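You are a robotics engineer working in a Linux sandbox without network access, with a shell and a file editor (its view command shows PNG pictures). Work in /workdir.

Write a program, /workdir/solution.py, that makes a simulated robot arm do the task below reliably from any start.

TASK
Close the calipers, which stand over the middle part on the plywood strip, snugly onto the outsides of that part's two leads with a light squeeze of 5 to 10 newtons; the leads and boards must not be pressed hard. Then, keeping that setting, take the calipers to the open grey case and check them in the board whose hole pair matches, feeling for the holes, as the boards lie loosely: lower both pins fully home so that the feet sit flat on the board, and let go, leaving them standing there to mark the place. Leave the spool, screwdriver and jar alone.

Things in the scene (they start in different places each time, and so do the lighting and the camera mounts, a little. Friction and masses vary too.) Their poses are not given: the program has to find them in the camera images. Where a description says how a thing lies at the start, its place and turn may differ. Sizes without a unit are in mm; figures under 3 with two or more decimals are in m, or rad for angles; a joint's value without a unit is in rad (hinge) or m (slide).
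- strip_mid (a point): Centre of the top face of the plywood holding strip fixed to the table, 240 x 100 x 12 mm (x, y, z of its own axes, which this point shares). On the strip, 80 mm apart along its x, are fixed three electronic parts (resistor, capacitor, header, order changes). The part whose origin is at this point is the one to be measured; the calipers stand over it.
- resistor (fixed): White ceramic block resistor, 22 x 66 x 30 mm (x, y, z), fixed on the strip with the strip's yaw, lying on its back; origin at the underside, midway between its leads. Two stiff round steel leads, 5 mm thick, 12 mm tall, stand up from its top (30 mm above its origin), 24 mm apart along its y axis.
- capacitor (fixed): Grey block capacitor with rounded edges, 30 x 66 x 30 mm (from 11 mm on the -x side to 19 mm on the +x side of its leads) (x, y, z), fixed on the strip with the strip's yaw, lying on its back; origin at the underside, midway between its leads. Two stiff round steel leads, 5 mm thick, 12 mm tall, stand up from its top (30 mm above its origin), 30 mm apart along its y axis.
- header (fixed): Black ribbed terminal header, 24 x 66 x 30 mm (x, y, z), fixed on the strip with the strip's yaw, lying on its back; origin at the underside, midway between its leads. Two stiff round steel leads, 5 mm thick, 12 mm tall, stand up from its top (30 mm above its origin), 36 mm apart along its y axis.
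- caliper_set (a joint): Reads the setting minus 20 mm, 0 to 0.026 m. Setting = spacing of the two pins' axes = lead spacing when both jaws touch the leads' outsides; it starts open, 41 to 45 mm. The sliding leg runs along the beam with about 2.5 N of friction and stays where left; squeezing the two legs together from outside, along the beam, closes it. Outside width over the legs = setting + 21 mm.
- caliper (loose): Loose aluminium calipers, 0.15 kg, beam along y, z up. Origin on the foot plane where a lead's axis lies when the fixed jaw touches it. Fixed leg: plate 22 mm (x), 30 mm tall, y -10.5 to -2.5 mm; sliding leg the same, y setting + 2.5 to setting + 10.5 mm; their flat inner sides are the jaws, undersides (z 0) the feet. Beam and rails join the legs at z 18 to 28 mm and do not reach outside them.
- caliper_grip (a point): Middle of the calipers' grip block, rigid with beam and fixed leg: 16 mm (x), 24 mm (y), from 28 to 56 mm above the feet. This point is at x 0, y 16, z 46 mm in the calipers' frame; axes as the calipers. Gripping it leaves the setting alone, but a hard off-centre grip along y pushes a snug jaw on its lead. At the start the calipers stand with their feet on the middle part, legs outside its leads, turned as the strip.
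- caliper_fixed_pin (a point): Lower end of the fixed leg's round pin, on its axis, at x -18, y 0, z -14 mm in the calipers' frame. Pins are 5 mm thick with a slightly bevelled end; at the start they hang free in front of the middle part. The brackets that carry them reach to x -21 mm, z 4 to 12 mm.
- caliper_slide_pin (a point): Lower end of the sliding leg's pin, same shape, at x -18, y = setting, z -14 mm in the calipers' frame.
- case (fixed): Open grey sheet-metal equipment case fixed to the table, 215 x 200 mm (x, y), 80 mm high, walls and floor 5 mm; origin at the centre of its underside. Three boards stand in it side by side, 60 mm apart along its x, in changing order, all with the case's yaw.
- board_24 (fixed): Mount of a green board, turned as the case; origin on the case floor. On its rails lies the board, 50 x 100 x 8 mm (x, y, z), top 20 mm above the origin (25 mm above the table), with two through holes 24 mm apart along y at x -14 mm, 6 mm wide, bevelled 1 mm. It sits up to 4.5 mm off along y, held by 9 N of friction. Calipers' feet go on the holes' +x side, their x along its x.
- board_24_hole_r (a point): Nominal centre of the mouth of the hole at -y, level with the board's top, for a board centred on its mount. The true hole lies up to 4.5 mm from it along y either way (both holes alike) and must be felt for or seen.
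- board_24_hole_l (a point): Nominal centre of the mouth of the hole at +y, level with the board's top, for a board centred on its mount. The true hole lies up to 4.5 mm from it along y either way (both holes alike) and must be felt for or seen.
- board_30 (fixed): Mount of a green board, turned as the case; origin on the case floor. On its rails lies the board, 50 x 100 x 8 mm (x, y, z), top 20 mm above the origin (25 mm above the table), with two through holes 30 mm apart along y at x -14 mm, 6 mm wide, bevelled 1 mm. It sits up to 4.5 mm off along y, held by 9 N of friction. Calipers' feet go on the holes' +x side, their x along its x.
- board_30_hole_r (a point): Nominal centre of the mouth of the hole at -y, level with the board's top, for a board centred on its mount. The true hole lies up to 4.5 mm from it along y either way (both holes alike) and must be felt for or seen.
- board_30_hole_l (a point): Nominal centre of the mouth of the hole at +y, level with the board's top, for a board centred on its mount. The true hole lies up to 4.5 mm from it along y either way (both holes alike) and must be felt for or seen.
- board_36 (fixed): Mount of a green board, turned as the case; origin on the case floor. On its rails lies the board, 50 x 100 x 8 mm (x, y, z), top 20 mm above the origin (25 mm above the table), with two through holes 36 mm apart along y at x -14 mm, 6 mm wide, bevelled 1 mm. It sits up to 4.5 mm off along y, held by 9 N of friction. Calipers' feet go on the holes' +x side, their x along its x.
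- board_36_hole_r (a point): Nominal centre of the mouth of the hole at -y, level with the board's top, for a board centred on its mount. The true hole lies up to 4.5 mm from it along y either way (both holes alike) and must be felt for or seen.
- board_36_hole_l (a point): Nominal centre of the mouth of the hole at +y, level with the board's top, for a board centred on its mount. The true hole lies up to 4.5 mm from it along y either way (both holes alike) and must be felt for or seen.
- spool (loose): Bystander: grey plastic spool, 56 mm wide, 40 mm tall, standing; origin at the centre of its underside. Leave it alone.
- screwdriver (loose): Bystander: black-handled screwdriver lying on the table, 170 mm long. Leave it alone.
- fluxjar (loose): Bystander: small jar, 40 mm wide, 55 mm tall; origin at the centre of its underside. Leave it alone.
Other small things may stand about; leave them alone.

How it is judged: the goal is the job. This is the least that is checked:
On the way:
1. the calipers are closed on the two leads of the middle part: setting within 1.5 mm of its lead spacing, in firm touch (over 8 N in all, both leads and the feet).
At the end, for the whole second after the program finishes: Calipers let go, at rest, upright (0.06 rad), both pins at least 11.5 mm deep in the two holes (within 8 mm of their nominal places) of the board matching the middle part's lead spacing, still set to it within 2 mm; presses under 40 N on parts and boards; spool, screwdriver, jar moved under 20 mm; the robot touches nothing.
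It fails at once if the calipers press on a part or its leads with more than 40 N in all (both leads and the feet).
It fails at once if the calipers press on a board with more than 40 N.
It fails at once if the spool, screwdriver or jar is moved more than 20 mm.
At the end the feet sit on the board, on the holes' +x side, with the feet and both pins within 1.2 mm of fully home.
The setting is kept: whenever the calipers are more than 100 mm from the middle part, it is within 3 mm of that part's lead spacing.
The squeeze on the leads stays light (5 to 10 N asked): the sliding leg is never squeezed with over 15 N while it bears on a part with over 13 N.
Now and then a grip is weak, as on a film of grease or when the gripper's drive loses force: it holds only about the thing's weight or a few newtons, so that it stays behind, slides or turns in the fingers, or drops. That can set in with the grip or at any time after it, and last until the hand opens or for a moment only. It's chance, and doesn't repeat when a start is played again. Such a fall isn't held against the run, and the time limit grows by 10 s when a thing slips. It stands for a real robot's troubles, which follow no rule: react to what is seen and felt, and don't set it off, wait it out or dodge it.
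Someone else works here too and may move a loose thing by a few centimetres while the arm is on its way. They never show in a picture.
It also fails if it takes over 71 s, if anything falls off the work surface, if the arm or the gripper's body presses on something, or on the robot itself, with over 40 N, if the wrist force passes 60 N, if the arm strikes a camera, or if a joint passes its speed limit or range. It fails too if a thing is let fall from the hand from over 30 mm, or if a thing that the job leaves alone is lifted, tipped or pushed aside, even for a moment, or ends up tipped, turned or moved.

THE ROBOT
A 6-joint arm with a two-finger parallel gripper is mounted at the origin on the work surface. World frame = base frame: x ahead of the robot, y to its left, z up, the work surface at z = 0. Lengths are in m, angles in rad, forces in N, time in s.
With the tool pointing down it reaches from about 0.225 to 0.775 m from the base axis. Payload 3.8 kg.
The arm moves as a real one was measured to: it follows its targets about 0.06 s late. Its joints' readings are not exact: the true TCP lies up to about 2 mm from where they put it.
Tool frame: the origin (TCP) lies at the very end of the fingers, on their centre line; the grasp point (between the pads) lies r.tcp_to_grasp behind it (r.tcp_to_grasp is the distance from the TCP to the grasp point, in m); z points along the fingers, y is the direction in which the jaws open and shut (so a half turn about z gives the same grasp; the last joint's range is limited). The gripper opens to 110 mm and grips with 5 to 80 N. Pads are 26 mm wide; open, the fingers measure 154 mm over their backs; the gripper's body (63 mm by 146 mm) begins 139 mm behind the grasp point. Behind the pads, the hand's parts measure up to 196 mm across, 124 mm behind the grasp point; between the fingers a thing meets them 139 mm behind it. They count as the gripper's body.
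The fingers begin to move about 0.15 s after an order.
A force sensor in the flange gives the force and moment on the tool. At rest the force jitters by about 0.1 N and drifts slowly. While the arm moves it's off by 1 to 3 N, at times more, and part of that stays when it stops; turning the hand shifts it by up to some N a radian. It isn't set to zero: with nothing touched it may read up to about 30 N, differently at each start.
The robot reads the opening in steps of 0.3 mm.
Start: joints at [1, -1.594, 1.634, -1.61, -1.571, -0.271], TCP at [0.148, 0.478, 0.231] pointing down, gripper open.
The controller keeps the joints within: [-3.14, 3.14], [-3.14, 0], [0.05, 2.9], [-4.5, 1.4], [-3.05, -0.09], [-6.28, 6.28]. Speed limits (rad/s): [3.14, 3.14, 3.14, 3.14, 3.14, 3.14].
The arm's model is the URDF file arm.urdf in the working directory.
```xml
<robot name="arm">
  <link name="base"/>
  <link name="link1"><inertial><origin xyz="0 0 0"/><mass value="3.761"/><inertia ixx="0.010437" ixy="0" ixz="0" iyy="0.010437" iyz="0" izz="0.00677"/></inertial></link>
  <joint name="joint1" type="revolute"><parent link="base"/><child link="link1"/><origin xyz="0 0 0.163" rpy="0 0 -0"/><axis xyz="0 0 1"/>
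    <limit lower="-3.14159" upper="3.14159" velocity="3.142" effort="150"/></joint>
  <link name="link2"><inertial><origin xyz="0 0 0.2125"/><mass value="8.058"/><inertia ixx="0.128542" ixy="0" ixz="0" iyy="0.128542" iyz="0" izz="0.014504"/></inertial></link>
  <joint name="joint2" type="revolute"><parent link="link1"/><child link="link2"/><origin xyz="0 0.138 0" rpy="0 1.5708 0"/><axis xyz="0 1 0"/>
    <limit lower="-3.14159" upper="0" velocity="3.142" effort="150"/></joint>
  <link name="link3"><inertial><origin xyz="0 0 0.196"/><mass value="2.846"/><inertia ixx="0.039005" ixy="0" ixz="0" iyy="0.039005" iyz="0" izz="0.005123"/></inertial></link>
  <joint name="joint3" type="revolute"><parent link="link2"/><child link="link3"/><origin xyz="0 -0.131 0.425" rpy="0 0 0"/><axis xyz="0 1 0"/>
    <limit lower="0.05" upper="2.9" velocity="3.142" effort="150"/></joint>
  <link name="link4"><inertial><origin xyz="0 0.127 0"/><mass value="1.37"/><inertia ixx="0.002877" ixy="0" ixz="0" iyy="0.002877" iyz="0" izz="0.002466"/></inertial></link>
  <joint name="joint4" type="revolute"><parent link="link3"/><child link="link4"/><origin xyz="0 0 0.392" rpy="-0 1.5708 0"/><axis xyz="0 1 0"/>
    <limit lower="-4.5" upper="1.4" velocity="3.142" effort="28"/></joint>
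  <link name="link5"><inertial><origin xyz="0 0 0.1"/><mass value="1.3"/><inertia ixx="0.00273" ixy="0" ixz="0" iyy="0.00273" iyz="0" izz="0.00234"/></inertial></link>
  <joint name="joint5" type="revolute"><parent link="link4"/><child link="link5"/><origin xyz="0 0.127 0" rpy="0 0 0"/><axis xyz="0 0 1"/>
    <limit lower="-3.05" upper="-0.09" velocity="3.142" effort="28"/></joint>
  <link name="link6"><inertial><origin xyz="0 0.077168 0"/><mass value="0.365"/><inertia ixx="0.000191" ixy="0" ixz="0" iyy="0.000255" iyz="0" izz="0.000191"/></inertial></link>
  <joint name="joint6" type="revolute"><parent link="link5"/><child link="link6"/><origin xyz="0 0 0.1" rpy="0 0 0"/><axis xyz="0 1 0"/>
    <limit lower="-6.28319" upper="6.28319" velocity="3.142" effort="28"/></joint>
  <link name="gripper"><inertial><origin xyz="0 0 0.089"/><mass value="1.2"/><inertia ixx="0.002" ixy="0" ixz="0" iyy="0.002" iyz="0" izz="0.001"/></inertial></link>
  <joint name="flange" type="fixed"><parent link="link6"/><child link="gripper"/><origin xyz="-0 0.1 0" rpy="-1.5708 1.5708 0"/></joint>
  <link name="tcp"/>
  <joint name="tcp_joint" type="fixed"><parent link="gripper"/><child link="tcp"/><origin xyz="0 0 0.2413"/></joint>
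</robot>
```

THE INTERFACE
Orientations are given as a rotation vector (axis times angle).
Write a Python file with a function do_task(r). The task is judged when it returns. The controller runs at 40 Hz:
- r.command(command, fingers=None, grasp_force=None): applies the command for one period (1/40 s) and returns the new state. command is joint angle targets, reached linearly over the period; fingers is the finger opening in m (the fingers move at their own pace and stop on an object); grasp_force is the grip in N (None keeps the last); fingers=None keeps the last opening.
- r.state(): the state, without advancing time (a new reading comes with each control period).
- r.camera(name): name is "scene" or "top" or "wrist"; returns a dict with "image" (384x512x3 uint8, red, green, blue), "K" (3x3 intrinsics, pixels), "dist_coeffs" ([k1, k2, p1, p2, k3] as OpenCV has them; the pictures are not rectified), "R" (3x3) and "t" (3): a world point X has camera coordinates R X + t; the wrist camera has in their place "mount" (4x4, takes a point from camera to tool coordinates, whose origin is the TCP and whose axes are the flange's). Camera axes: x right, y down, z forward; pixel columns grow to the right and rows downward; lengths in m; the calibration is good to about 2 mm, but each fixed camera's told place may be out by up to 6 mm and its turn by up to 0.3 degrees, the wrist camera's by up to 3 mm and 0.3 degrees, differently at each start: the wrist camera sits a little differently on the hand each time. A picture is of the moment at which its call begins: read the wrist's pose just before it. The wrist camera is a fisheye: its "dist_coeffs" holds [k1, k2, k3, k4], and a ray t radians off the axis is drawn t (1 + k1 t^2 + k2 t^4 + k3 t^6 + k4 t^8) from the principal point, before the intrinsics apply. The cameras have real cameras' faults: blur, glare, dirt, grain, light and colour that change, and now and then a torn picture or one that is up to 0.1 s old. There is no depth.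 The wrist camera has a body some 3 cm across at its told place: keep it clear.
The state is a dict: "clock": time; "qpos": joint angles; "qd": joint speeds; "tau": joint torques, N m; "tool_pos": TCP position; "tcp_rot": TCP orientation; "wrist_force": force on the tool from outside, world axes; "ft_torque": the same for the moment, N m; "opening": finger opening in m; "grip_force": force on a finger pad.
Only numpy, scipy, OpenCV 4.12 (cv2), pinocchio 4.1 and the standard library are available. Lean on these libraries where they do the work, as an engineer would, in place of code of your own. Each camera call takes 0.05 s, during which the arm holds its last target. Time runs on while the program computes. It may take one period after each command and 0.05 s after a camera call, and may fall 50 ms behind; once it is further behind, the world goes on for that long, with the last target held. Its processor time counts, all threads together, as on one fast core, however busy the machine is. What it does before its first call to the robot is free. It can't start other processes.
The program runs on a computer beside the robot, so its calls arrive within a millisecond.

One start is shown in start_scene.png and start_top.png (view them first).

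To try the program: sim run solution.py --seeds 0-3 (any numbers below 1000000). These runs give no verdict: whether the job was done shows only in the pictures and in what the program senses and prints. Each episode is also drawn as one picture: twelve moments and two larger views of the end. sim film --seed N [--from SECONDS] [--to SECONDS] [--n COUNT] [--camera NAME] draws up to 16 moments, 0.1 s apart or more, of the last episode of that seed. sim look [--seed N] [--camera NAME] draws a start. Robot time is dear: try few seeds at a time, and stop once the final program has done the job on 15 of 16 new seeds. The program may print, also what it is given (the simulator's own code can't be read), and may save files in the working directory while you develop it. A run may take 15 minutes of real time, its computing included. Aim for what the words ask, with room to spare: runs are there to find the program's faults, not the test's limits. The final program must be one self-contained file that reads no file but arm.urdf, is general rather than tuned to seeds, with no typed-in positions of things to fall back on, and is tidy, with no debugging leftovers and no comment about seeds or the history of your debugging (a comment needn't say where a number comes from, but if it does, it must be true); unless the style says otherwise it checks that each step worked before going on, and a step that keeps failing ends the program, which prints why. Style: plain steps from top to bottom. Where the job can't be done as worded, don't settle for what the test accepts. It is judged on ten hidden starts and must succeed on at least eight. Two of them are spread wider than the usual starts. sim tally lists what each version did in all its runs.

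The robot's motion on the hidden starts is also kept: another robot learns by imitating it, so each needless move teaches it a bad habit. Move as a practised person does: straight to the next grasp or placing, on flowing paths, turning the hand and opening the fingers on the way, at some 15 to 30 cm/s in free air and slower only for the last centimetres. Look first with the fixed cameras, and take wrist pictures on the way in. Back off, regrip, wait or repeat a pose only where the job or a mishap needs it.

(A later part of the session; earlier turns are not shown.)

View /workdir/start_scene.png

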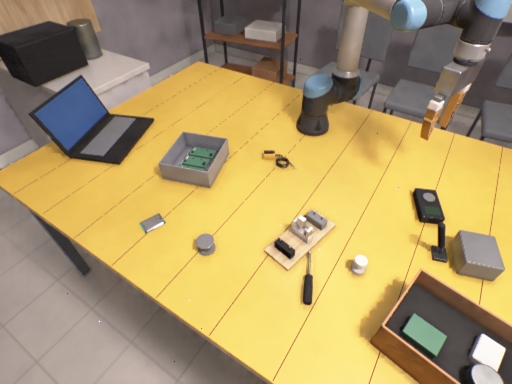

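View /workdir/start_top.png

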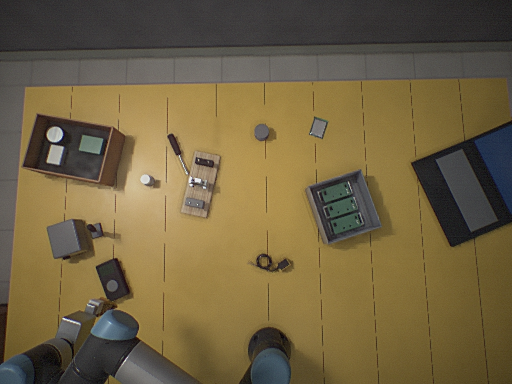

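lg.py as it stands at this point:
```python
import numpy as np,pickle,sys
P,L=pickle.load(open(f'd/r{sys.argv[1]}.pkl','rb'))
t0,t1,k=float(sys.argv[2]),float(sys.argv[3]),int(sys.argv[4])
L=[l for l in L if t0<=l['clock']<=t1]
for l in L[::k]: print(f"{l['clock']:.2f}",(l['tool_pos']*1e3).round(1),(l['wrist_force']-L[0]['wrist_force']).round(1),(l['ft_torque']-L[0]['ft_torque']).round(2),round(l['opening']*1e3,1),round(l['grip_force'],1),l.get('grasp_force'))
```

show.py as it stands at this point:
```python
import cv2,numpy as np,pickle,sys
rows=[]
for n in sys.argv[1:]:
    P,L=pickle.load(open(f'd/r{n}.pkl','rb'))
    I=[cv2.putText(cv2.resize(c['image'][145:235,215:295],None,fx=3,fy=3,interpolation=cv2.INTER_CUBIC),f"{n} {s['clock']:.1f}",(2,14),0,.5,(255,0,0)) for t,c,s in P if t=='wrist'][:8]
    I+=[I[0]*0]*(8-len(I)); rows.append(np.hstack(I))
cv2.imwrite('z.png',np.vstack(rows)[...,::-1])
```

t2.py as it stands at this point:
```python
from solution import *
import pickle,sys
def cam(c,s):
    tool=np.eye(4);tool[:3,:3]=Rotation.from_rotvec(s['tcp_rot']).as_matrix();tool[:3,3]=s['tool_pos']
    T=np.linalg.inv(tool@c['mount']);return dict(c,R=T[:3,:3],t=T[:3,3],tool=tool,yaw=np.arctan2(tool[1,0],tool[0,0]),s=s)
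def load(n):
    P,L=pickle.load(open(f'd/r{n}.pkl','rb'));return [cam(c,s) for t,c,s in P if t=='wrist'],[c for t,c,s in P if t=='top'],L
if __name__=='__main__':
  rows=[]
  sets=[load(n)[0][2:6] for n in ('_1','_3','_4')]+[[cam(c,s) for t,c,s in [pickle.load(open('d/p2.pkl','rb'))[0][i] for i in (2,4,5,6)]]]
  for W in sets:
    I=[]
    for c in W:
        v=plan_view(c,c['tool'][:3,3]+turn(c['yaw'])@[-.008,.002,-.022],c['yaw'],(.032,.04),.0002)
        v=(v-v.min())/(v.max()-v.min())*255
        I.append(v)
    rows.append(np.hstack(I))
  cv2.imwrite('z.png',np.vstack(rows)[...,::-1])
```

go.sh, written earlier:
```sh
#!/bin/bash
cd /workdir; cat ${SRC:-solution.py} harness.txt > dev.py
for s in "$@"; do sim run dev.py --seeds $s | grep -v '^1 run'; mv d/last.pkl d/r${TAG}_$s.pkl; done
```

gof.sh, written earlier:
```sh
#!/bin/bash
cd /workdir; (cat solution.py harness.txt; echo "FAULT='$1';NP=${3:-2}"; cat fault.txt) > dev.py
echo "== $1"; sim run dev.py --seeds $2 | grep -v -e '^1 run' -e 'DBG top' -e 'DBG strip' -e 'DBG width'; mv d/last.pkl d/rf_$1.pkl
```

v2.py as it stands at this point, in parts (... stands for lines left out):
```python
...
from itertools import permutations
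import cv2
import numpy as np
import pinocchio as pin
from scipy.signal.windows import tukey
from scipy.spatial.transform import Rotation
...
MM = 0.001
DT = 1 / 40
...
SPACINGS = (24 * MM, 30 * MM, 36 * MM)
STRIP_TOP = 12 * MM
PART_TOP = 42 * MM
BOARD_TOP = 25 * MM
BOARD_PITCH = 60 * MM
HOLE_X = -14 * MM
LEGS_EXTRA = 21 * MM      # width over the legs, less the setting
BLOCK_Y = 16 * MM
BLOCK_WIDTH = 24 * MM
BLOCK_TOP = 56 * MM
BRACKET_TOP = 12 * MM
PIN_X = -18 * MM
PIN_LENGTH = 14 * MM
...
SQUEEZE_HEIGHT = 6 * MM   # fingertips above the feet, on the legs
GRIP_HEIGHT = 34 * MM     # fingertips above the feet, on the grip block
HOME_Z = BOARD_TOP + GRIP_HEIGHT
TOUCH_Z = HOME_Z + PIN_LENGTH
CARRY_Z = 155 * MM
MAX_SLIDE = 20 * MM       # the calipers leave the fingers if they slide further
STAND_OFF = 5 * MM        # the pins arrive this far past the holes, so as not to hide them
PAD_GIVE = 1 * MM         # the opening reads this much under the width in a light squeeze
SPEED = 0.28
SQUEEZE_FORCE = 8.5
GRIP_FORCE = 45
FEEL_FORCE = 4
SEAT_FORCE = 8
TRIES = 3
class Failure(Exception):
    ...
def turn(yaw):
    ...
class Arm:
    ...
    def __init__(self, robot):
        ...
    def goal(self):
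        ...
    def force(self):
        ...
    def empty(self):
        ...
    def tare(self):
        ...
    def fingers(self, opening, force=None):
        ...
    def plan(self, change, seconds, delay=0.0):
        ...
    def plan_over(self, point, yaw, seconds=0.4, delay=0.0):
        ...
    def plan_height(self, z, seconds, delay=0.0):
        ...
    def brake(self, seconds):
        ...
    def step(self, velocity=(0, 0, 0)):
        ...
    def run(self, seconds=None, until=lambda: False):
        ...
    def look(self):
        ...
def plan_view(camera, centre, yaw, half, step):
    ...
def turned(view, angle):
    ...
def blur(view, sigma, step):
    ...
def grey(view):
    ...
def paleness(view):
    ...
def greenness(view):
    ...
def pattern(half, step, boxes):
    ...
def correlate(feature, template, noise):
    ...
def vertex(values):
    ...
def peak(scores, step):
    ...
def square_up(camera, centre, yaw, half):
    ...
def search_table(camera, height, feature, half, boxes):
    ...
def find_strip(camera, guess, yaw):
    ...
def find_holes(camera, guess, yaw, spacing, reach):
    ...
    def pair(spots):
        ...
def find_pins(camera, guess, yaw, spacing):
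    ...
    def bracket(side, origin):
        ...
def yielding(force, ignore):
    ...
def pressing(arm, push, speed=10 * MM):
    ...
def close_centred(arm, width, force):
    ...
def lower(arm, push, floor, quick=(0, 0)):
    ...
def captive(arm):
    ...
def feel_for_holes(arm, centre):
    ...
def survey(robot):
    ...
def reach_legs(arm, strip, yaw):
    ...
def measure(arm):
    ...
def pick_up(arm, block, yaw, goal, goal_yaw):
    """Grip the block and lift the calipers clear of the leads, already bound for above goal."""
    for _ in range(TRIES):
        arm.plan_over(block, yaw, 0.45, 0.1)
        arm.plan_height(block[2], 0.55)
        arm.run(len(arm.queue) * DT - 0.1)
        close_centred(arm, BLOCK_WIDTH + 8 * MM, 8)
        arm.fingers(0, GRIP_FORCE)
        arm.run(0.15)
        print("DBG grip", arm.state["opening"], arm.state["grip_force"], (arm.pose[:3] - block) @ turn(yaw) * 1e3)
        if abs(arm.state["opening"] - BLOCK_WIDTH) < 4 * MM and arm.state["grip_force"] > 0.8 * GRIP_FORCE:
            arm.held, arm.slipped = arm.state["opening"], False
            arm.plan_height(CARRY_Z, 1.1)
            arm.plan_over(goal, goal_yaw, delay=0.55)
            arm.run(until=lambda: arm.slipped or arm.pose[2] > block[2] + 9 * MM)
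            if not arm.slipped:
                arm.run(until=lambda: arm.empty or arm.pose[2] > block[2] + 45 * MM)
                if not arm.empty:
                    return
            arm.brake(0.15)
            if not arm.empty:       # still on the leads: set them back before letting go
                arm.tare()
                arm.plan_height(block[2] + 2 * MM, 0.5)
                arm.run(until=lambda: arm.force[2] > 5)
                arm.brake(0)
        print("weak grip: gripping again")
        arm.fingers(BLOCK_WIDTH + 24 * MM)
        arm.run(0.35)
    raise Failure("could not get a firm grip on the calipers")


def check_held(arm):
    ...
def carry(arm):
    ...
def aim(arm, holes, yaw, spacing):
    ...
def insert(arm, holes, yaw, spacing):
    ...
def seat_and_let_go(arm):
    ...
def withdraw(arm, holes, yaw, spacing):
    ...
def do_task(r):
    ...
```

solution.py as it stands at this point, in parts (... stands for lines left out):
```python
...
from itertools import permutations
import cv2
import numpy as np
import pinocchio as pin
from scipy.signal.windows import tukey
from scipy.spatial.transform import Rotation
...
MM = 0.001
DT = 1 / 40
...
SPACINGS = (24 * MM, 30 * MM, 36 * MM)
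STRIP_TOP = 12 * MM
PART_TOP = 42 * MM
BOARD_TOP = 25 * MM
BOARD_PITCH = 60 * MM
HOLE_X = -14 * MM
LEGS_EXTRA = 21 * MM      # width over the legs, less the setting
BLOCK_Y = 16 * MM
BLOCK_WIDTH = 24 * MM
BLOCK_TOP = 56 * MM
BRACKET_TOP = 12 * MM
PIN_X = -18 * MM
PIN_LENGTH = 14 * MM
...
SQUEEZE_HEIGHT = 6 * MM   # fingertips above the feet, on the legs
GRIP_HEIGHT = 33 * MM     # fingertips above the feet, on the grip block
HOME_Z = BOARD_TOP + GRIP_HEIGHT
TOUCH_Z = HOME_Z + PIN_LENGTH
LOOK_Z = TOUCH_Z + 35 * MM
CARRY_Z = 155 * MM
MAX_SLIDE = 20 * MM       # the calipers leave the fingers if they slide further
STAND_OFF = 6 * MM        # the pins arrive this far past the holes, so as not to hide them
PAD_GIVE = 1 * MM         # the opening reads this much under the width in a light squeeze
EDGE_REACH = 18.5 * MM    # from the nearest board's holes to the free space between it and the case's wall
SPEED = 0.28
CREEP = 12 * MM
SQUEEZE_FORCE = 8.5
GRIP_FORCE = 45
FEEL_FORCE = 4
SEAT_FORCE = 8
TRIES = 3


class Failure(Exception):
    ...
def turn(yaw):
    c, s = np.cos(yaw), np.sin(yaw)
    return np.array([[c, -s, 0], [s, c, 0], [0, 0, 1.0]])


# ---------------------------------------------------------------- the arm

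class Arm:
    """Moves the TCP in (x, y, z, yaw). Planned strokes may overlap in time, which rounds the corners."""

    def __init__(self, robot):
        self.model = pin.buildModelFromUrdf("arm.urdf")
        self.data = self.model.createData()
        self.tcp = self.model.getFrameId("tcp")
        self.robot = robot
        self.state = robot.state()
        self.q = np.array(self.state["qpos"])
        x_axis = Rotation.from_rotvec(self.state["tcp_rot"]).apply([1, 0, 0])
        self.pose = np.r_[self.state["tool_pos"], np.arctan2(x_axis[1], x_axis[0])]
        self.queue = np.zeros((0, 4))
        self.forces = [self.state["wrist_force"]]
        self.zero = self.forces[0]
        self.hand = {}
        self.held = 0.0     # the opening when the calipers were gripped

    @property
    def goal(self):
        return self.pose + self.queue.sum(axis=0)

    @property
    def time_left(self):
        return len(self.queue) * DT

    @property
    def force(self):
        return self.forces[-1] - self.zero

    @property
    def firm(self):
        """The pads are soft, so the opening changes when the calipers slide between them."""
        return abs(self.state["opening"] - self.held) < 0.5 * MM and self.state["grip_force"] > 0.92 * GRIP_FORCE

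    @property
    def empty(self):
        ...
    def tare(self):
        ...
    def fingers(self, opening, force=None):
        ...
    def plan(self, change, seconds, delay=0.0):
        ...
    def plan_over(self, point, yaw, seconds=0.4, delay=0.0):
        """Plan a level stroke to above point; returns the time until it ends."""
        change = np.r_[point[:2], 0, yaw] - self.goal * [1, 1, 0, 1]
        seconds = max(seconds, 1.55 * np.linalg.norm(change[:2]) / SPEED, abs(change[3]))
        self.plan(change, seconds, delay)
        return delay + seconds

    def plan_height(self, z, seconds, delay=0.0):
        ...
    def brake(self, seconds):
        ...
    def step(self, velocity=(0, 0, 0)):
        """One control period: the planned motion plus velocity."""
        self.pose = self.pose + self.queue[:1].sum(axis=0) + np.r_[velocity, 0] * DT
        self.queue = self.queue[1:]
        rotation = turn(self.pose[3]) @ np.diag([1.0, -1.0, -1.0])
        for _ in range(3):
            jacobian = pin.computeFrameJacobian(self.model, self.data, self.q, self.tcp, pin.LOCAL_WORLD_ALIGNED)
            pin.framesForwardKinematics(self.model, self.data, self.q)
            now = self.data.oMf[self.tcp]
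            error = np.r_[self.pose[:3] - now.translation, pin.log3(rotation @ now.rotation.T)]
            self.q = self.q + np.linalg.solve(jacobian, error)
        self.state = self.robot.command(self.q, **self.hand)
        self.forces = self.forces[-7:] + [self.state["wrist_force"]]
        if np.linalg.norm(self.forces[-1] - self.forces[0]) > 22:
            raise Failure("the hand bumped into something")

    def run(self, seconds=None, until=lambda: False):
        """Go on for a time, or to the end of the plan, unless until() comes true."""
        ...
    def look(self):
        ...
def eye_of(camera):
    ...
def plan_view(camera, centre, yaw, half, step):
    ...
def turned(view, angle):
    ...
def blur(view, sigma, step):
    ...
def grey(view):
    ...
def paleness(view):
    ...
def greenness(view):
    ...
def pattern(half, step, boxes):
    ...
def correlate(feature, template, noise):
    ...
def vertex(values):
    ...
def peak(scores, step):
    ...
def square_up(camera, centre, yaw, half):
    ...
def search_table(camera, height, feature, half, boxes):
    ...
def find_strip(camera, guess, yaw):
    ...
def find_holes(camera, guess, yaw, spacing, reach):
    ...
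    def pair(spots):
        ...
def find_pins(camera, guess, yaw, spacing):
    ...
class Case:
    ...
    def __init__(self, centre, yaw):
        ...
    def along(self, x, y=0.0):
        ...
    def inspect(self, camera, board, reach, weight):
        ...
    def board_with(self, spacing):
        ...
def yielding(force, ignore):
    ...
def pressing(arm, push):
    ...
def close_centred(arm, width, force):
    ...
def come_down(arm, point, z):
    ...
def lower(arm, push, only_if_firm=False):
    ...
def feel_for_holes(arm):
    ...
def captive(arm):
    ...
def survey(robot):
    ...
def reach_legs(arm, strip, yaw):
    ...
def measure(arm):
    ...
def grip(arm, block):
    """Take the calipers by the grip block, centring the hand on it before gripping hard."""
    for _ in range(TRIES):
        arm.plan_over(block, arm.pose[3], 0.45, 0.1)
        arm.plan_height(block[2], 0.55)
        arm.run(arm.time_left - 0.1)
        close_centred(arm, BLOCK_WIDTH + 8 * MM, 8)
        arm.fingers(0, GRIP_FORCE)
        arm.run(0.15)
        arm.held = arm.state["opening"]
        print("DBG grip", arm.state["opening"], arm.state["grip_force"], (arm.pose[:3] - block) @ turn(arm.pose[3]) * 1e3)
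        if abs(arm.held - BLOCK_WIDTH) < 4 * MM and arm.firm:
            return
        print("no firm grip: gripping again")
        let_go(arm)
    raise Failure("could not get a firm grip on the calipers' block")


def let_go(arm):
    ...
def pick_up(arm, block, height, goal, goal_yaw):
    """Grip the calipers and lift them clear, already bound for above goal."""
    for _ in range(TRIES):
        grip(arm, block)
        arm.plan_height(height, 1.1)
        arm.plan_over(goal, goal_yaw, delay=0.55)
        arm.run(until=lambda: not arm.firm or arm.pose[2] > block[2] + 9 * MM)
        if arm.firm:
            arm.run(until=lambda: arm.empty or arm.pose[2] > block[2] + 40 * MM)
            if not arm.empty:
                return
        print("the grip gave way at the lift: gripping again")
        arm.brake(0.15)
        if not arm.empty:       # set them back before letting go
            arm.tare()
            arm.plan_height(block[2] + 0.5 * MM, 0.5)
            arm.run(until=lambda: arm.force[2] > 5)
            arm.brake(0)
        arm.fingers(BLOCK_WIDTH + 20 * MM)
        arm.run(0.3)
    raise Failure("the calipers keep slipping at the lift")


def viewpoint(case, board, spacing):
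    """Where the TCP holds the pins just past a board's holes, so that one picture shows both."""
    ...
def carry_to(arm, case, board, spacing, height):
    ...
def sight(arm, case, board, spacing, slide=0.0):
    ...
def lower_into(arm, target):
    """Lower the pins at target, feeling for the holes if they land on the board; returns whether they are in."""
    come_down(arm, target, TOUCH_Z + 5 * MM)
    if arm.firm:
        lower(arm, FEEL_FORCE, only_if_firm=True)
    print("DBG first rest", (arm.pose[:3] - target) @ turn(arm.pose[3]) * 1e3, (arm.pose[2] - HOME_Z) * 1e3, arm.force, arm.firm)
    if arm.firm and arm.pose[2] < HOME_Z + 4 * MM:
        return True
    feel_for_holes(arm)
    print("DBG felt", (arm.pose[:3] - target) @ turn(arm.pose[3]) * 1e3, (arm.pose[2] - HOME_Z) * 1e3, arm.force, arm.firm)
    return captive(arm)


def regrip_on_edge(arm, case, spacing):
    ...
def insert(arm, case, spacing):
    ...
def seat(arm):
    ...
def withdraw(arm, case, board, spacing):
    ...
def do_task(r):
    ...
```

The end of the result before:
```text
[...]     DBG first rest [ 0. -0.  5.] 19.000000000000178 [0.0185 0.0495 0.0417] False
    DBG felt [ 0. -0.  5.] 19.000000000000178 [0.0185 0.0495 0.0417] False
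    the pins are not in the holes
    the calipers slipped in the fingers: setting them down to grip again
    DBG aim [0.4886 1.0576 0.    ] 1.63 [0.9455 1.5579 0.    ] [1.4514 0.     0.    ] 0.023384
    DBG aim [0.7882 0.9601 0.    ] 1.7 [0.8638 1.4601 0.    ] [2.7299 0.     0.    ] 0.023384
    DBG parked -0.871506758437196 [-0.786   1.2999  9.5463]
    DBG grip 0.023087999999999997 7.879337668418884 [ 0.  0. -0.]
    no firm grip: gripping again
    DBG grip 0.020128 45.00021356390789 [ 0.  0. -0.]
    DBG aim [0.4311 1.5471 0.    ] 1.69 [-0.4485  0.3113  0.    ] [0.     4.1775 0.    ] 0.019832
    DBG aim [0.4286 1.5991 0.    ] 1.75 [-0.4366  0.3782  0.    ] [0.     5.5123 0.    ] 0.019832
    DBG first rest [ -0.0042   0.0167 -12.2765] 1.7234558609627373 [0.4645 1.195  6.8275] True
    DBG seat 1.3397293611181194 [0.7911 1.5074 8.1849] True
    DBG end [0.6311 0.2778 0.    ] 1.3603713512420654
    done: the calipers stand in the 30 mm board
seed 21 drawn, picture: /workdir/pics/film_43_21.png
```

```bash
cd /workdir; python3 lg.py f_top 14.6 19.5 3; python3 show.py f_top f_deep f_weak
```

View /workdir/z.png

```text
14.61 [ 404.4 -297.2   70.3] [0. 0. 0.] [0. 0. 0.] 23.4 5.0 5
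14.68 [ 404.4 -297.2   69.4] [-0.4 -0.   0.2] [-0.01 -0.01 -0.01] 23.4 5.0 5
14.76 [ 404.4 -297.2   68.5] [-0.5 -0.5 -0.2] [-0.01 -0.01 -0.01] 23.4 5.0 5
14.83 [ 404.4 -297.2   67.6] [-0.5 -0.1  0.4] [ 0.   -0.01 -0.01] 23.4 5.0 5
14.91 [ 404.4 -297.2   66.7] [-0.6 -0.2  0.4] [-0.01 -0.02 -0.01] 23.4 5.0 5
14.98 [ 404.4 -297.2   65.9] [-0.6 -0.4 -0.1] [-0.02 -0.02 -0.  ] 23.4 5.0 5
15.06 [ 404.4 -297.2   64.9] [-0.2 -0.5  0.2] [-0.01 -0.01  0.  ] 23.4 5.0 5
15.13 [ 404.4 -297.2   64. ] [-0.5 -0.3  0.2] [-0.01 -0.01  0.  ] 23.4 5.0 5
15.21 [ 404.4 -297.2   63.2] [-0.4 -0.2 -0.3] [-0.02 -0.01  0.  ] 23.4 5.0 5
15.28 [ 404.4 -297.2   62.2] [ 0.3 -0.2 -0.3] [-0.02 -0.01 -0.02] 23.4 5.0 5
15.36 [ 404.4 -297.2   61.3] [ 0.1 -0.  -0.2] [-0.02 -0.   -0.02] 23.4 5.0 5
15.43 [ 404.4 -297.2   60.4] [-0.1 -0.4 -0.2] [-0.01 -0.   -0.01] 23.4 5.0 5
15.51 [ 404.4 -297.2   59.5] [-0.  -0.1  0.4] [-0.01 -0.   -0.01] 23.4 5.0 5
15.58 [ 404.4 -297.2   58.7] [ 0.  -0.2  0.1] [ 0.   -0.   -0.01] 23.4 5.0 5
15.66 [ 404.4 -297.3   57.8] [0.1 0.1 3.2] [ 0.09 -0.1  -0.01] 23.4 5.0 5
15.73 [ 404.7 -297.4   57.4] [-0.6  1.   9.3] [ 0.46  0.23 -0.01] 23.4 5.0 5
15.81 [ 404.7 -297.5   57.5] [-0.7  0.8  8.2] [ 0.43  0.22 -0.  ] 23.4 5.0 None
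15.88 [ 404.7 -297.5   57.5] [-0.5  0.8  8.2] [ 0.41  0.2  -0.01] 23.4 5.0 None
15.96 [ 404.5 -297.3   57.2] [-0.2  0.1  1.7] [ 0.    0.01 -0.02] 29.3 0.0 None
16.03 [ 404.5 -297.3   57.2] [-0.  -0.3  1.8] [-0.01  0.01 -0.02] 30.5 0.0 None
16.11 [ 404.5 -297.3   57.1] [0.2 0.  1.8] [-0.    0.01 -0.02] 30.8 0.0 None
16.18 [ 404.5 -297.3   57.2] [ 0.  -0.   1.8] [-0.    0.01 -0.02] 31.1 0.0 None
16.26 [ 404.5 -297.3   57.3] [-0.1  0.   1.6] [ 0.    0.01 -0.02] 31.1 0.0 None
16.33 [ 404.7 -297.3   57.5] [ 0.1 -0.2  1.4] [-0.01  0.   -0.01] 31.1 0.0 None
16.41 [ 404.8 -297.4   57.7] [ 0.1 -0.   1.6] [-0.03  0.01 -0.01] 31.1 0.0 None
16.48 [ 404.9 -297.4   57.8] [-0.1 -0.   1.6] [-0.01 -0.   -0.02] 31.1 0.0 None
16.56 [ 405.1 -297.5   58. ] [-0.2 -0.1  2. ] [-0.01 -0.01 -0.01] 31.1 0.0 8
16.63 [ 405.1 -297.5   58. ] [ 0.1 -0.1  1.8] [-0.02 -0.01  0.  ] 31.1 0.0 8
16.71 [ 405.1 -297.5   58. ] [-0.4 -0.2  1.3] [-0.01  0.   -0.01] 30.2 0.0 8
16.78 [ 405.1 -297.5   58. ] [-0.3 -0.2  1.6] [-0.02 -0.   -0.01] 26.9 0.0 8
16.86 [ 405.1 -297.5   58. ] [-0.2 -0.2  1.6] [-0.03  0.01 -0.01] 23.1 8.2 8
16.93 [ 405.1 -297.5   58. ] [-0.3 -0.6  1.5] [-0.03 -0.   -0.01] 23.1 8.0 8
17.01 [ 405.1 -297.5   58. ] [-0.3 -0.   1.8] [-0.05  0.   -0.  ] 21.6 45.0 45
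17.08 [ 405.1 -297.5   58. ] [-0.2 -0.2  2. ] [-0.01 -0.01 -0.01] 22.8 9.7 45
17.16 [ 405.1 -297.5   58. ] [-0.1 -0.3  1.6] [-0.01 -0.   -0.  ] 23.1 7.1 None
17.23 [ 405.1 -297.5   58. ] [-0.3  0.   1.6] [-0.   -0.   -0.01] 23.1 6.9 None
17.31 [ 405.1 -297.5   58. ] [-0.2 -0.1  1.9] [-0.02 -0.01 -0.01] 27.8 0.0 None
17.38 [ 405.1 -297.5   58. ] [-0.3 -0.5  1.6] [-0.01 -0.01  0.  ] 30.5 0.0 None
17.46 [ 405.1 -297.5   58. ] [-0.5 -0.2  1.4] [-0.01 -0.01 -0.  ] 30.8 0.0 None
17.53 [ 405.1 -297.5   58. ] [-0.3 -0.1  1.6] [-0.01  0.   -0.01] 31.1 0.0 None
17.61 [ 405.1 -297.5   58. ] [-0.3 -0.2  1.4] [-0.02 -0.01 -0.  ] 31.1 0.0 None
17.68 [ 405.1 -297.5   58. ] [-0.2 -0.3  1.7] [-0.02  0.   -0.01] 31.1 0.0 None
17.76 [ 405.1 -297.5   58. ] [-0.2 -0.   1.8] [-0.02  0.01 -0.  ] 31.1 0.0 None
17.83 [ 405.1 -297.5   58. ] [-0.2 -0.   1.6] [-0.01 -0.   -0.01] 31.1 0.0 None
17.91 [ 405.1 -297.5   58. ] [-0.3 -0.1  1.7] [-0.02  0.   -0.  ] 31.1 0.0 8
17.98 [ 405.1 -297.5   58. ] [-0.  -0.2  1.4] [-0.02 -0.01 -0.  ] 31.1 0.0 8
18.06 [ 405.1 -297.5   58. ] [-0.3 -0.1  1.7] [-0.01 -0.   -0.  ] 31.1 0.0 8
18.13 [ 405.1 -297.5   58. ] [-0.2 -0.2  1.4] [-0.02 -0.01 -0.  ] 28.1 0.0 8
18.21 [ 405.1 -297.5   58. ] [-0.3  0.1  1.8] [-0.01 -0.   -0.  ] 24.3 0.0 8
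18.28 [ 405.1 -297.5   58. ] [-0.3 -0.4  1.8] [-0.02 -0.01 -0.01] 23.1 8.0 8
18.36 [ 405.1 -297.5   58. ] [-0.4 -0.3  1.6] [-0.05 -0.01  0.01] 20.4 45.2 45
18.43 [ 405.1 -297.5   58. ] [-0.2 -0.4  1.5] [-0.04 -0.01 -0.  ] 20.1 45.0 45
18.51 [ 405.1 -297.5   58. ] [-0.4 -0.2  1.6] [-0.04 -0.    0.01] 20.1 45.0 45
18.58 [ 405.1 -297.4   58.1] [-0.3 -0.3 -0.2] [-0.02 -0.01 -0.01] 20.1 45.0 45
18.66 [ 405.  -297.3   58.7] [-0.1  0.4 -0.1] [-0.01 -0.   -0.01] 20.1 45.0 45
18.73 [ 405.  -297.3   60.7] [-0.1 -0.1 -0.4] [-0.02 -0.   -0.02] 20.1 45.0 45
18.81 [ 405.  -297.3   64.1] [ 0.1 -0.8 -0.7] [-0.01 -0.01 -0.  ] 20.1 45.0 45
18.88 [ 405.  -297.3   68.7] [-0.4 -0.6 -0.6] [-0.   -0.01  0.  ] 20.1 45.0 45
18.96 [ 405.  -297.4   73.7] [-0.4 -0.  -0.4] [-0.01 -0.02  0.  ] 20.1 45.0 45
19.03 [ 405.  -297.4   78.8] [ 0.6 -0.7 -0.3] [-0.01 -0.01  0.  ] 20.1 45.0 45
19.11 [ 405.6 -297.5   83.8] [-2.3 -0.1 -0.4] [ 0.08  0.38 -0.01] 20.1 45.0 45
19.18 [ 412.7 -299.4   88.8] [-3.5  0.9 -0.1] [ 0.16  0.6  -0.  ] 20.1 45.0 45
19.26 [ 429.1 -304.    94.1] [ 0.2  0.1 -0.3] [0.   0.08 0.01] 20.1 45.0 45
19.33 [ 448.1 -309.2   98.9] [-0.8 -0.4  0.7] [-0.02 -0.04  0.  ] 20.1 45.0 45
19.41 [ 467.  -314.2  102.8] [ 1.  -0.6  0.1] [-0.07 -0.2  -0.01] 20.1 45.0 45
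19.48 [ 482.  -318.3  105.4] [ 3.1 -0.9  0.7] [-0.2  -0.66  0.  ] 20.1 45.0 45
```

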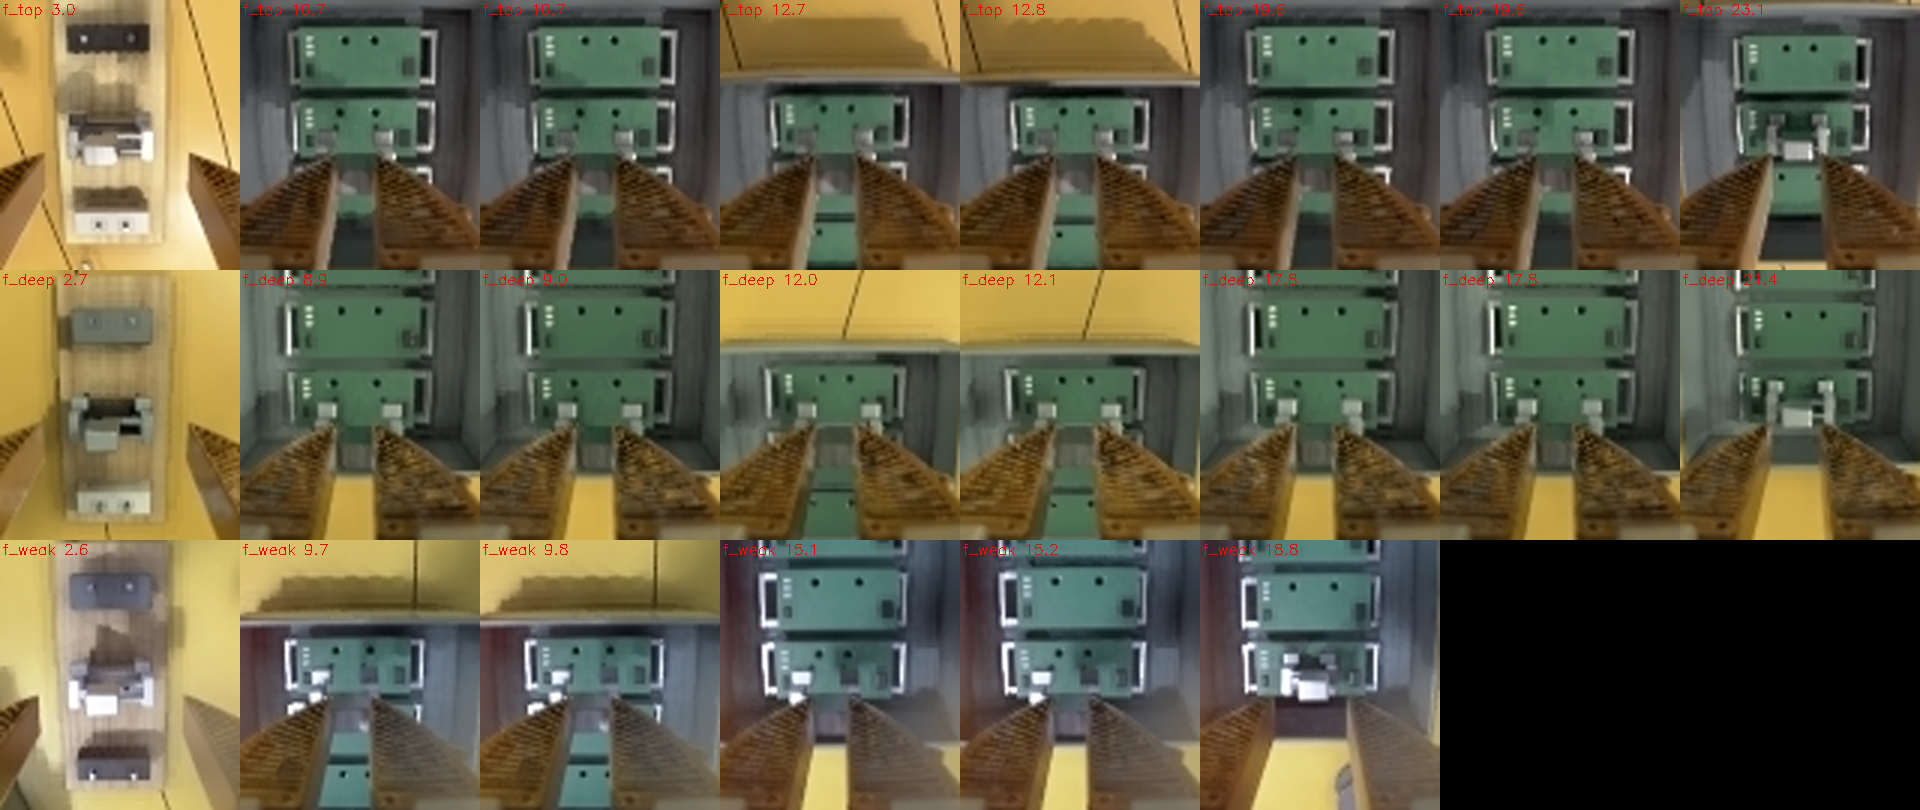

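```bash
cd /workdir; python3 - <<'E'
s=open('solution.py').read()
def rep(a,b):
    global s
    assert a in s,a
    s=s.replace(a,b)
rep('''    @property
    def firm(self):
        """The pads are soft, so the opening changes when the calipers slide between them."""
        return abs(self.state["opening"] - self.held) < 0.5 * MM and self.state["grip_force"] > 0.92 * GRIP_FORCE

''','')
rep('''gripped
''','''gripped
        self.firm = False   # whether that grip has kept its force and opening ever since
''')
rep('''            raise Failure("the hand bumped into something")
''','''            raise Failure("the hand bumped into something")
        if abs(self.state["opening"] - self.held) > 0.5 * MM or self.state["grip_force"] < 0.92 * GRIP_FORCE:
            self.firm = False
''')
rep('''        arm.run(0.15)
        arm.held = arm.state["opening"]
''','''        arm.run(0.125)
        arm.held, arm.firm = arm.state["opening"], True
        arm.step()
''')
rep('''        seconds = max(seconds, 1.55 * np.linalg.norm(change[:2]) / SPEED, abs(change[3]))
''','''        distance = np.linalg.norm(change[:2])
        seconds = max(seconds, 1.55 * distance / SPEED, np.sqrt(7 * distance / ACCELERATION), abs(change[3]) / TURN_RATE)
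''')
rep("CREEP = 12 * MM\n","ACCELERATION = 1.0\nTURN_RATE = 1.0\nCREEP = 12 * MM\n")
rep('''    if arm.firm and arm.pose[2] < HOME_Z + 4 * MM:
        return True
''','''    if arm.pose[2] < TOUCH_Z - 5 * MM:
        return True
''')
rep('''            arm.run(until=lambda: arm.empty or arm.pose[2] > block[2] + 40 * MM)
''','''            arm.run(until=lambda: arm.empty or arm.pose[2] > block[2] + 45 * MM)
''')
a=s.index("        arm.brake(0.15)\n"); b=s.index('    raise Failure("the calipers keep slipping at the lift")')
s=s[:a]+'''        arm.brake(0.15)
        if arm.empty:
            arm.fingers(BLOCK_WIDTH + 20 * MM)
            arm.plan_over(block, yaw, 0.35)
            arm.run()
        arm.tare()
        arm.plan_height(block[2], 0.3 + (arm.pose[2] - block[2]) / (40 * MM))
        arm.run(until=lambda: arm.force[2] > 6)
        arm.brake(0)
        if arm.pose[2] > block[2] + 8 * MM:
            raise Failure("the calipers slipped and no longer stand where they were")
        let_go(arm)
'''+s[b:]
rep('''already bound for above goal."""
''','''already bound for above goal."""
    yaw = arm.pose[3]
''')
rep('''        arm.plan_over(block, arm.pose[3], 0.45, 0.1)
        arm.plan_height(block[2], 0.55)
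        arm.run(arm.time_left - 0.1)
''','''        if np.linalg.norm(block - arm.pose[:3]) > 1 * MM:
            arm.plan_over(block, arm.pose[3], 0.45, 0.1)
            arm.plan_height(block[2], 0.55)
            arm.run(arm.time_left - 0.1)
''')
open('solution.py','w').write(s)
f=open('fault.txt').read()
f=f.replace("if p[2]<.1:","if p[2]<.085:").replace("'late':p[2]>0.0755","'late':p[2]>0.07").replace("elif FAULT=='late':\n            if ","elif FAULT=='late':\n            if F['n']>12 and ")
open('fault.txt','w').write(f)
E
./gof.sh late 20; ./gof.sh deep 22; ./go.sh 100 101 102 103 104 105 | grep -v -e 'DBG strip' -e 'DBG grip' -e drawn
```

```text
== late
seed 20: ran (18.62 s, 0.05 s of it while the program computed)
  peaks (forces smoothed over 0.04 s; joint_speed as a share of its limit): {'wrist_N': 8.12, 'joint_speed': 0.63}
  printed:
    DBG grip 0.021608 44.99981558241416 [-0.      0.0177  0.    ]
    the grip gave way at the lift: gripping again
    DBG grip 0.021608 44.99970089506121 [ 0.      0.0099 -0.    ]
    DBG aim [-1.6709  1.8486  0.    ] 1.79 [-0.958   2.3473  0.    ] [1.3784 0.     0.0132] 0.021608
    DBG aim [-1.6974  1.8452  0.    ] 1.79 [-0.9432  2.2825  0.    ] [2.4456 0.     0.02  ] 0.021608
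    DBG first rest [ -0.4215   0.0931 -14.3692] -0.3692187050367071 [-1.0717  0.8622  6.4605] True
    DBG seat -0.6993605479374485 [-1.7245  2.1571  9.7127] True
    DBG end [-0.0998 -0.0113  0.    ] 1.3682501316070557
    done: the calipers stand in the 24 mm board
seed 20 drawn, picture: /workdir/pics/film_44_20.png
== deep
seed 22: ran (23.2 s, 0.05 s of it while the program computed)
  peaks (forces smoothed over 0.04 s; joint_speed as a share of its limit): {'wrist_N': 7.45, 'joint_speed': 0.55}
  printed:
    DBG grip 0.021608 44.99761744053103 [-0.     -0.0003  0.    ]
    DBG aim [-0.5052  2.0354  0.    ] 1.42 [0.4368 0.353  0.    ] [1.231 0.    0.   ] 0.021608
    DBG aim [-0.5969  2.1733  0.    ] 1.4 [0.2521 0.3886 0.    ] [2.0756 0.     0.    ] 0.021608
    DBG first rest [-0.   0.  -4.9] 9.100000000000351 [-0.0338 -0.2206 -0.4548] False
    DBG felt [-0.   0.  -4.9] 9.100000000000351 [-0.0338 -0.2206 -0.4548] False
    the pins are not in the holes
    the calipers slipped in the fingers: setting them down to grip again
    DBG aim [0.8498 1.4427 0.    ] 1.66 [1.1193 0.2578 0.    ] [0.     0.     1.2354] 0.023384
    DBG aim [0.9343 1.3964 0.    ] 1.65 [0.4064 0.6094 0.    ] [0.     0.     1.9738] 0.023384
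    DBG aim [0.9052 1.4183 0.    ] 1.64 [0.4322 0.6156 0.    ] [0.     0.     2.9046] 0.023384
    DBG parked -0.6834340961024699 [-1.0752  1.2291  9.7467]
    DBG grip 0.021608 45.00004392117262 [ 0. -0. -0.]
    DBG aim [-1.1059  2.0983  0.    ] 1.49 [0.435  0.2326 0.    ] [3.0248 0.     0.    ] 0.021608
    DBG aim [-1.1535  2.1294  0.    ] 1.46 [ 0.2682 -0.0097  0.    ] [3.9369 0.     0.    ] 0.021608
    DBG first rest [  0.0066   0.0167 -14.453 ] -0.45301524835236057 [-1.0147  0.7997  9.2577] True
    DBG seat -0.45301524835236057 [-0.6582  0.8347  7.7649] True
    DBG end [-0.6511 -0.2368  0.    ] 1.1592457294464111
    done: the calipers stand in the 24 mm board
seed 22 drawn, picture: /workdir/pics/film_45_22.png
seed 100: ran (14.5 s, 0.05 s of it while the program computed)
  peaks (forces smoothed over 0.04 s; joint_speed as a share of its limit): {'wrist_N': 10.49, 'joint_speed': 0.47}
  printed:
    DBG top [0.5019 0.1176 0.012 ] [ 0.5255 -0.226   0.025 ] [-18.5313  -8.2702] [0.9112 0.8094] [0.264  0.5451 0.4248]
    DBG width 0.023808 8.594423338436172 [ 0.2904 -0.8601  0.4765]
    DBG aim [-0.2728  0.1938  0.    ] 1.71 [ 2.2172 -0.3121  0.    ] [0.8127 0.     0.    ] 0.021608
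    DBG aim [-0.258   0.2312  0.    ] 1.71 [ 2.166  -0.3351  0.    ] [1.3399 0.045  0.0018] 0.021608
    DBG first rest [ -0.3911   0.227  -14.4472] -0.4472338577029625 [-0.5899 -0.0401  5.243 ] True
    DBG seat -0.8440460687735157 [-2.1688  1.6592 11.7223] True
    DBG end [-0.5923 -0.0279  0.    ] 1.293379783630371
    done: the calipers stand in the 24 mm board
seed 101: ran (14.17 s, 0.05 s of it while the program computed)
  peaks (forces smoothed over 0.04 s; joint_speed as a share of its limit): {'wrist_N': 9.75, 'joint_speed': 0.49}
  printed:
    DBG top [0.593  0.1462 0.012 ] [ 0.5001 -0.1101  0.025 ] [ 3.8437 21.6853] [0.9406 0.7966] [0.169  0.3984 0.3677]
    DBG width 0.030024 8.499400279338545 [-0.0445  0.3802  0.5083]
    DBG aim [-0.5942  1.0243  0.    ] 1.85 [-1.0085  1.2794  0.    ] [0.     0.9985 0.    ] 0.021608
    DBG aim [-0.5692  1.0132  0.    ] 1.85 [-1.0868  1.2243  0.    ] [0.0256 1.9099 0.    ] 0.021608
    DBG first rest [ -0.0455   0.0324 -14.6643] -0.6643375268119909 [-1.8091  1.1616 10.3234] True
    DBG seat -0.8405712039470172 [-0.795   0.1586  8.2563] True
    DBG end [0.4795 0.0174 0.    ] 1.596583604812622
    done: the calipers stand in the 30 mm board
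seed 102: ran (14.02 s, 0.05 s of it while the program computed)
  peaks (forces smoothed over 0.04 s; joint_speed as a share of its limit): {'wrist_N': 8.8, 'joint_speed': 0.59}
  printed:
    DBG top [0.4602 0.2897 0.012 ] [ 0.5521 -0.1397  0.025 ] [-7.7113  7.3102] [0.9097 0.7014] [0.3907 0.3897 0.4148]
    DBG width 0.023808 8.500002393215595 [ 0.0512 -0.7179  0.7792]
    DBG aim [-0.6636  0.9057  0.    ] 1.33 [-1.9257  0.061   0.    ] [0.5954 0.     0.0046] 0.021608
    DBG aim [-0.714   1.1301  0.    ] 1.37 [-1.8966 -0.0199  0.    ] [0.7919 0.     0.0153] 0.021608
    DBG first rest [ -0.0973   0.037  -14.6248] -0.6248396248611578 [-1.8503  0.9816 10.0663] True
    DBG seat -0.7716997517635549 [-0.8899  0.812   8.2149] True
    DBG end [ 0.4712 -0.3673  0.    ] 1.1801224946975708
    done: the calipers stand in the 24 mm board
seed 103: ran (15.44 s, 0.07 s of it while the program computed)
  peaks (forces smoothed over 0.04 s; joint_speed as a share of its limit): {'wrist_N': 9.1, 'joint_speed': 0.57}
  printed:
    DBG top [0.505  0.1131 0.012 ] [ 0.585  -0.1145  0.025 ] [14.7554 -1.2321] [0.8992 0.7916] [0.3208 0.4674 0.3237]
    DBG width 0.030024 8.49141225364292 [ 0.0578 -0.688  -0.1064]
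    DBG aim [-0.2982  3.2963  0.    ] 1.78 [ 1.6782 -1.1104  0.    ] [0.     1.5162 0.    ] 0.021608
    DBG aim [-0.1141  3.2316  0.    ] 1.78 [ 1.6144 -1.0844  0.    ] [0.     2.5124 0.    ] 0.021608
    DBG first rest [-0.     -0.     -0.8917] 13.108282981390197 [-0.2683 -0.3497  5.1313] True
    DBG felt [ -1.1609  -0.2086 -14.2428] -0.2428430426785963 [-0.7807  0.6436  5.5431] True
    DBG seat -0.7295908279588564 [-2.3782  0.6285 10.9252] True
    DBG end [-0.6973 -0.8364  0.    ] 1.4674203395843506
    done: the calipers stand in the 30 mm board
seed 104: ran (13.97 s)
  peaks (forces smoothed over 0.04 s; joint_speed as a share of its limit): {'wrist_N': 7.8, 'joint_speed': 0.52}
  printed:
    DBG top [0.4873 0.207  0.012 ] [ 0.5976 -0.1355  0.025 ] [-14.7999  -0.6702] [0.9155 0.8481] [0.4395 0.5348 0.384 ]
    DBG width 0.023808 8.498260080814362 [-0.2575 -0.0815  0.4901]
    DBG aim [-1.2984  0.0856  0.    ] 1.88 [ 0.4509 -0.7531  0.    ] [1.5977 0.     0.    ] 0.021608
    DBG aim [-1.2815  0.095   0.    ] 1.88 [ 0.2672 -0.7016  0.    ] [2.8256 0.     0.    ] 0.021608
    DBG first rest [ -0.0729   0.0112 -14.5   ] -0.499999999999598 [-1.7819  0.8405  8.3164] True
    DBG seat -0.7130840431637462 [-1.7709  1.3354  8.4565] True
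    DBG end [-0.73   -0.0131  0.    ] 1.6638458967208862
    done: the calipers stand in the 24 mm board
seed 105: ran (14.67 s, 0.07 s of it while the program computed)
  peaks (forces smoothed over 0.04 s; joint_speed as a share of its limit): {'wrist_N': 9.51, 'joint_speed': 0.53}
  printed:
    DBG top [0.5635 0.3445 0.012 ] [ 0.5054 -0.1168  0.025 ] [  0.2364 -13.4754] [0.8711 0.8523] [0.3133 0.2901 0.4306]
    DBG width 0.03594399999999999 8.49741549929604 [ 0.4365 -0.6714 -0.5586]
    DBG aim [-0.3114  3.8961  0.    ] 1.78 [ 2.2163 -1.3842  0.    ] [0.     0.     1.5724] 0.021608
    DBG aim [-0.2107  3.637   0.    ] 1.75 [ 2.2015 -1.3601  0.    ] [0.     0.     2.8385] 0.021608
    DBG first rest [ -0.0814   0.0368 -14.7571] -0.7571211237355282 [-1.65    1.1794 11.295 ] True
    DBG seat -0.7571211237355282 [-0.6737  0.5461  7.8418] True
    DBG end [-0.4303 -0.6378  0.    ] 1.255542278289795
    done: the calipers stand in the 36 mm board
```

```bash
cd /workdir; cat > t7.py <<'E'
from t2 import *
import glob
np.set_printoptions(precision=2,suppress=True,linewidth=200)
res=[]
for f in sorted(glob.glob('d/r*.pkl')):
    W,T,L=load(f[3:-4]); top=dict(T[0],image=np.median([s['image'] for s in T],axis=0).astype(np.uint8)); row=[]
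    for z,ft,half,bx in ((.012,paleness,(.14,.07),[(0,0,.12,.05,1)]+[(x,0,.013,.033,.7) for x in (-.08,0,.08)]),(.025,greenness,(.11,.1),[(i*.06,0,.025,.05,1) for i in(-1,0,1)])):
        c=np.array([.5,0,z]);v=ft(plan_view(top,c,0,(.66,.66),.006));t=pattern(half,.006,bx);p,y,s=search_table(top,z,ft,half,bx);b=0
        for a in np.radians(np.arange(-84,85,8)):
            m=correlate(turned(v,a),t,.03);q=((p-c)@turn(a))[:2]/.006+(np.array(m.shape)-1)/2;i,j=q.astype(int);m[max(i-18,0):i+18,max(j-18,0):j+18]=0;b=max(b,m.max())
        row+=[s,b]
    res.append(row)
res=np.array(res);print(res.min(0),res.max(0),(res[:,0]-res[:,1]).min(),(res[:,2]-res[:,3]).min())
W,T,L=load('_101');t=np.array([l['clock'] for l in L]);P=np.array([l['tool_pos'] for l in L]);v=np.linalg.norm(np.diff(P,axis=0),axis=1)/np.diff(t)
I=np.full((500,1400,3),255,np.uint8)
for y,c in ((np.r_[0,v]*1500,(0,0,255)),(P[:,2]*2000,(255,0,0)),(np.array([l['opening'] for l in L])*2000,(0,150,0))):
    cv2.polylines(I,[np.c_[t*100,490-y].astype(np.int32)],False,c)
for k in range(14):cv2.putText(I,str(k),(k*100,499),0,.4,(0,0,0))
cv2.imwrite('z.png',I)
E
python3 t7.py
```

View /workdir/z.png

```text
[0.87 0.61 0.54 0.37] [0.95 0.68 0.85 0.51] 0.19038313627243042 0.14939752221107483
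```

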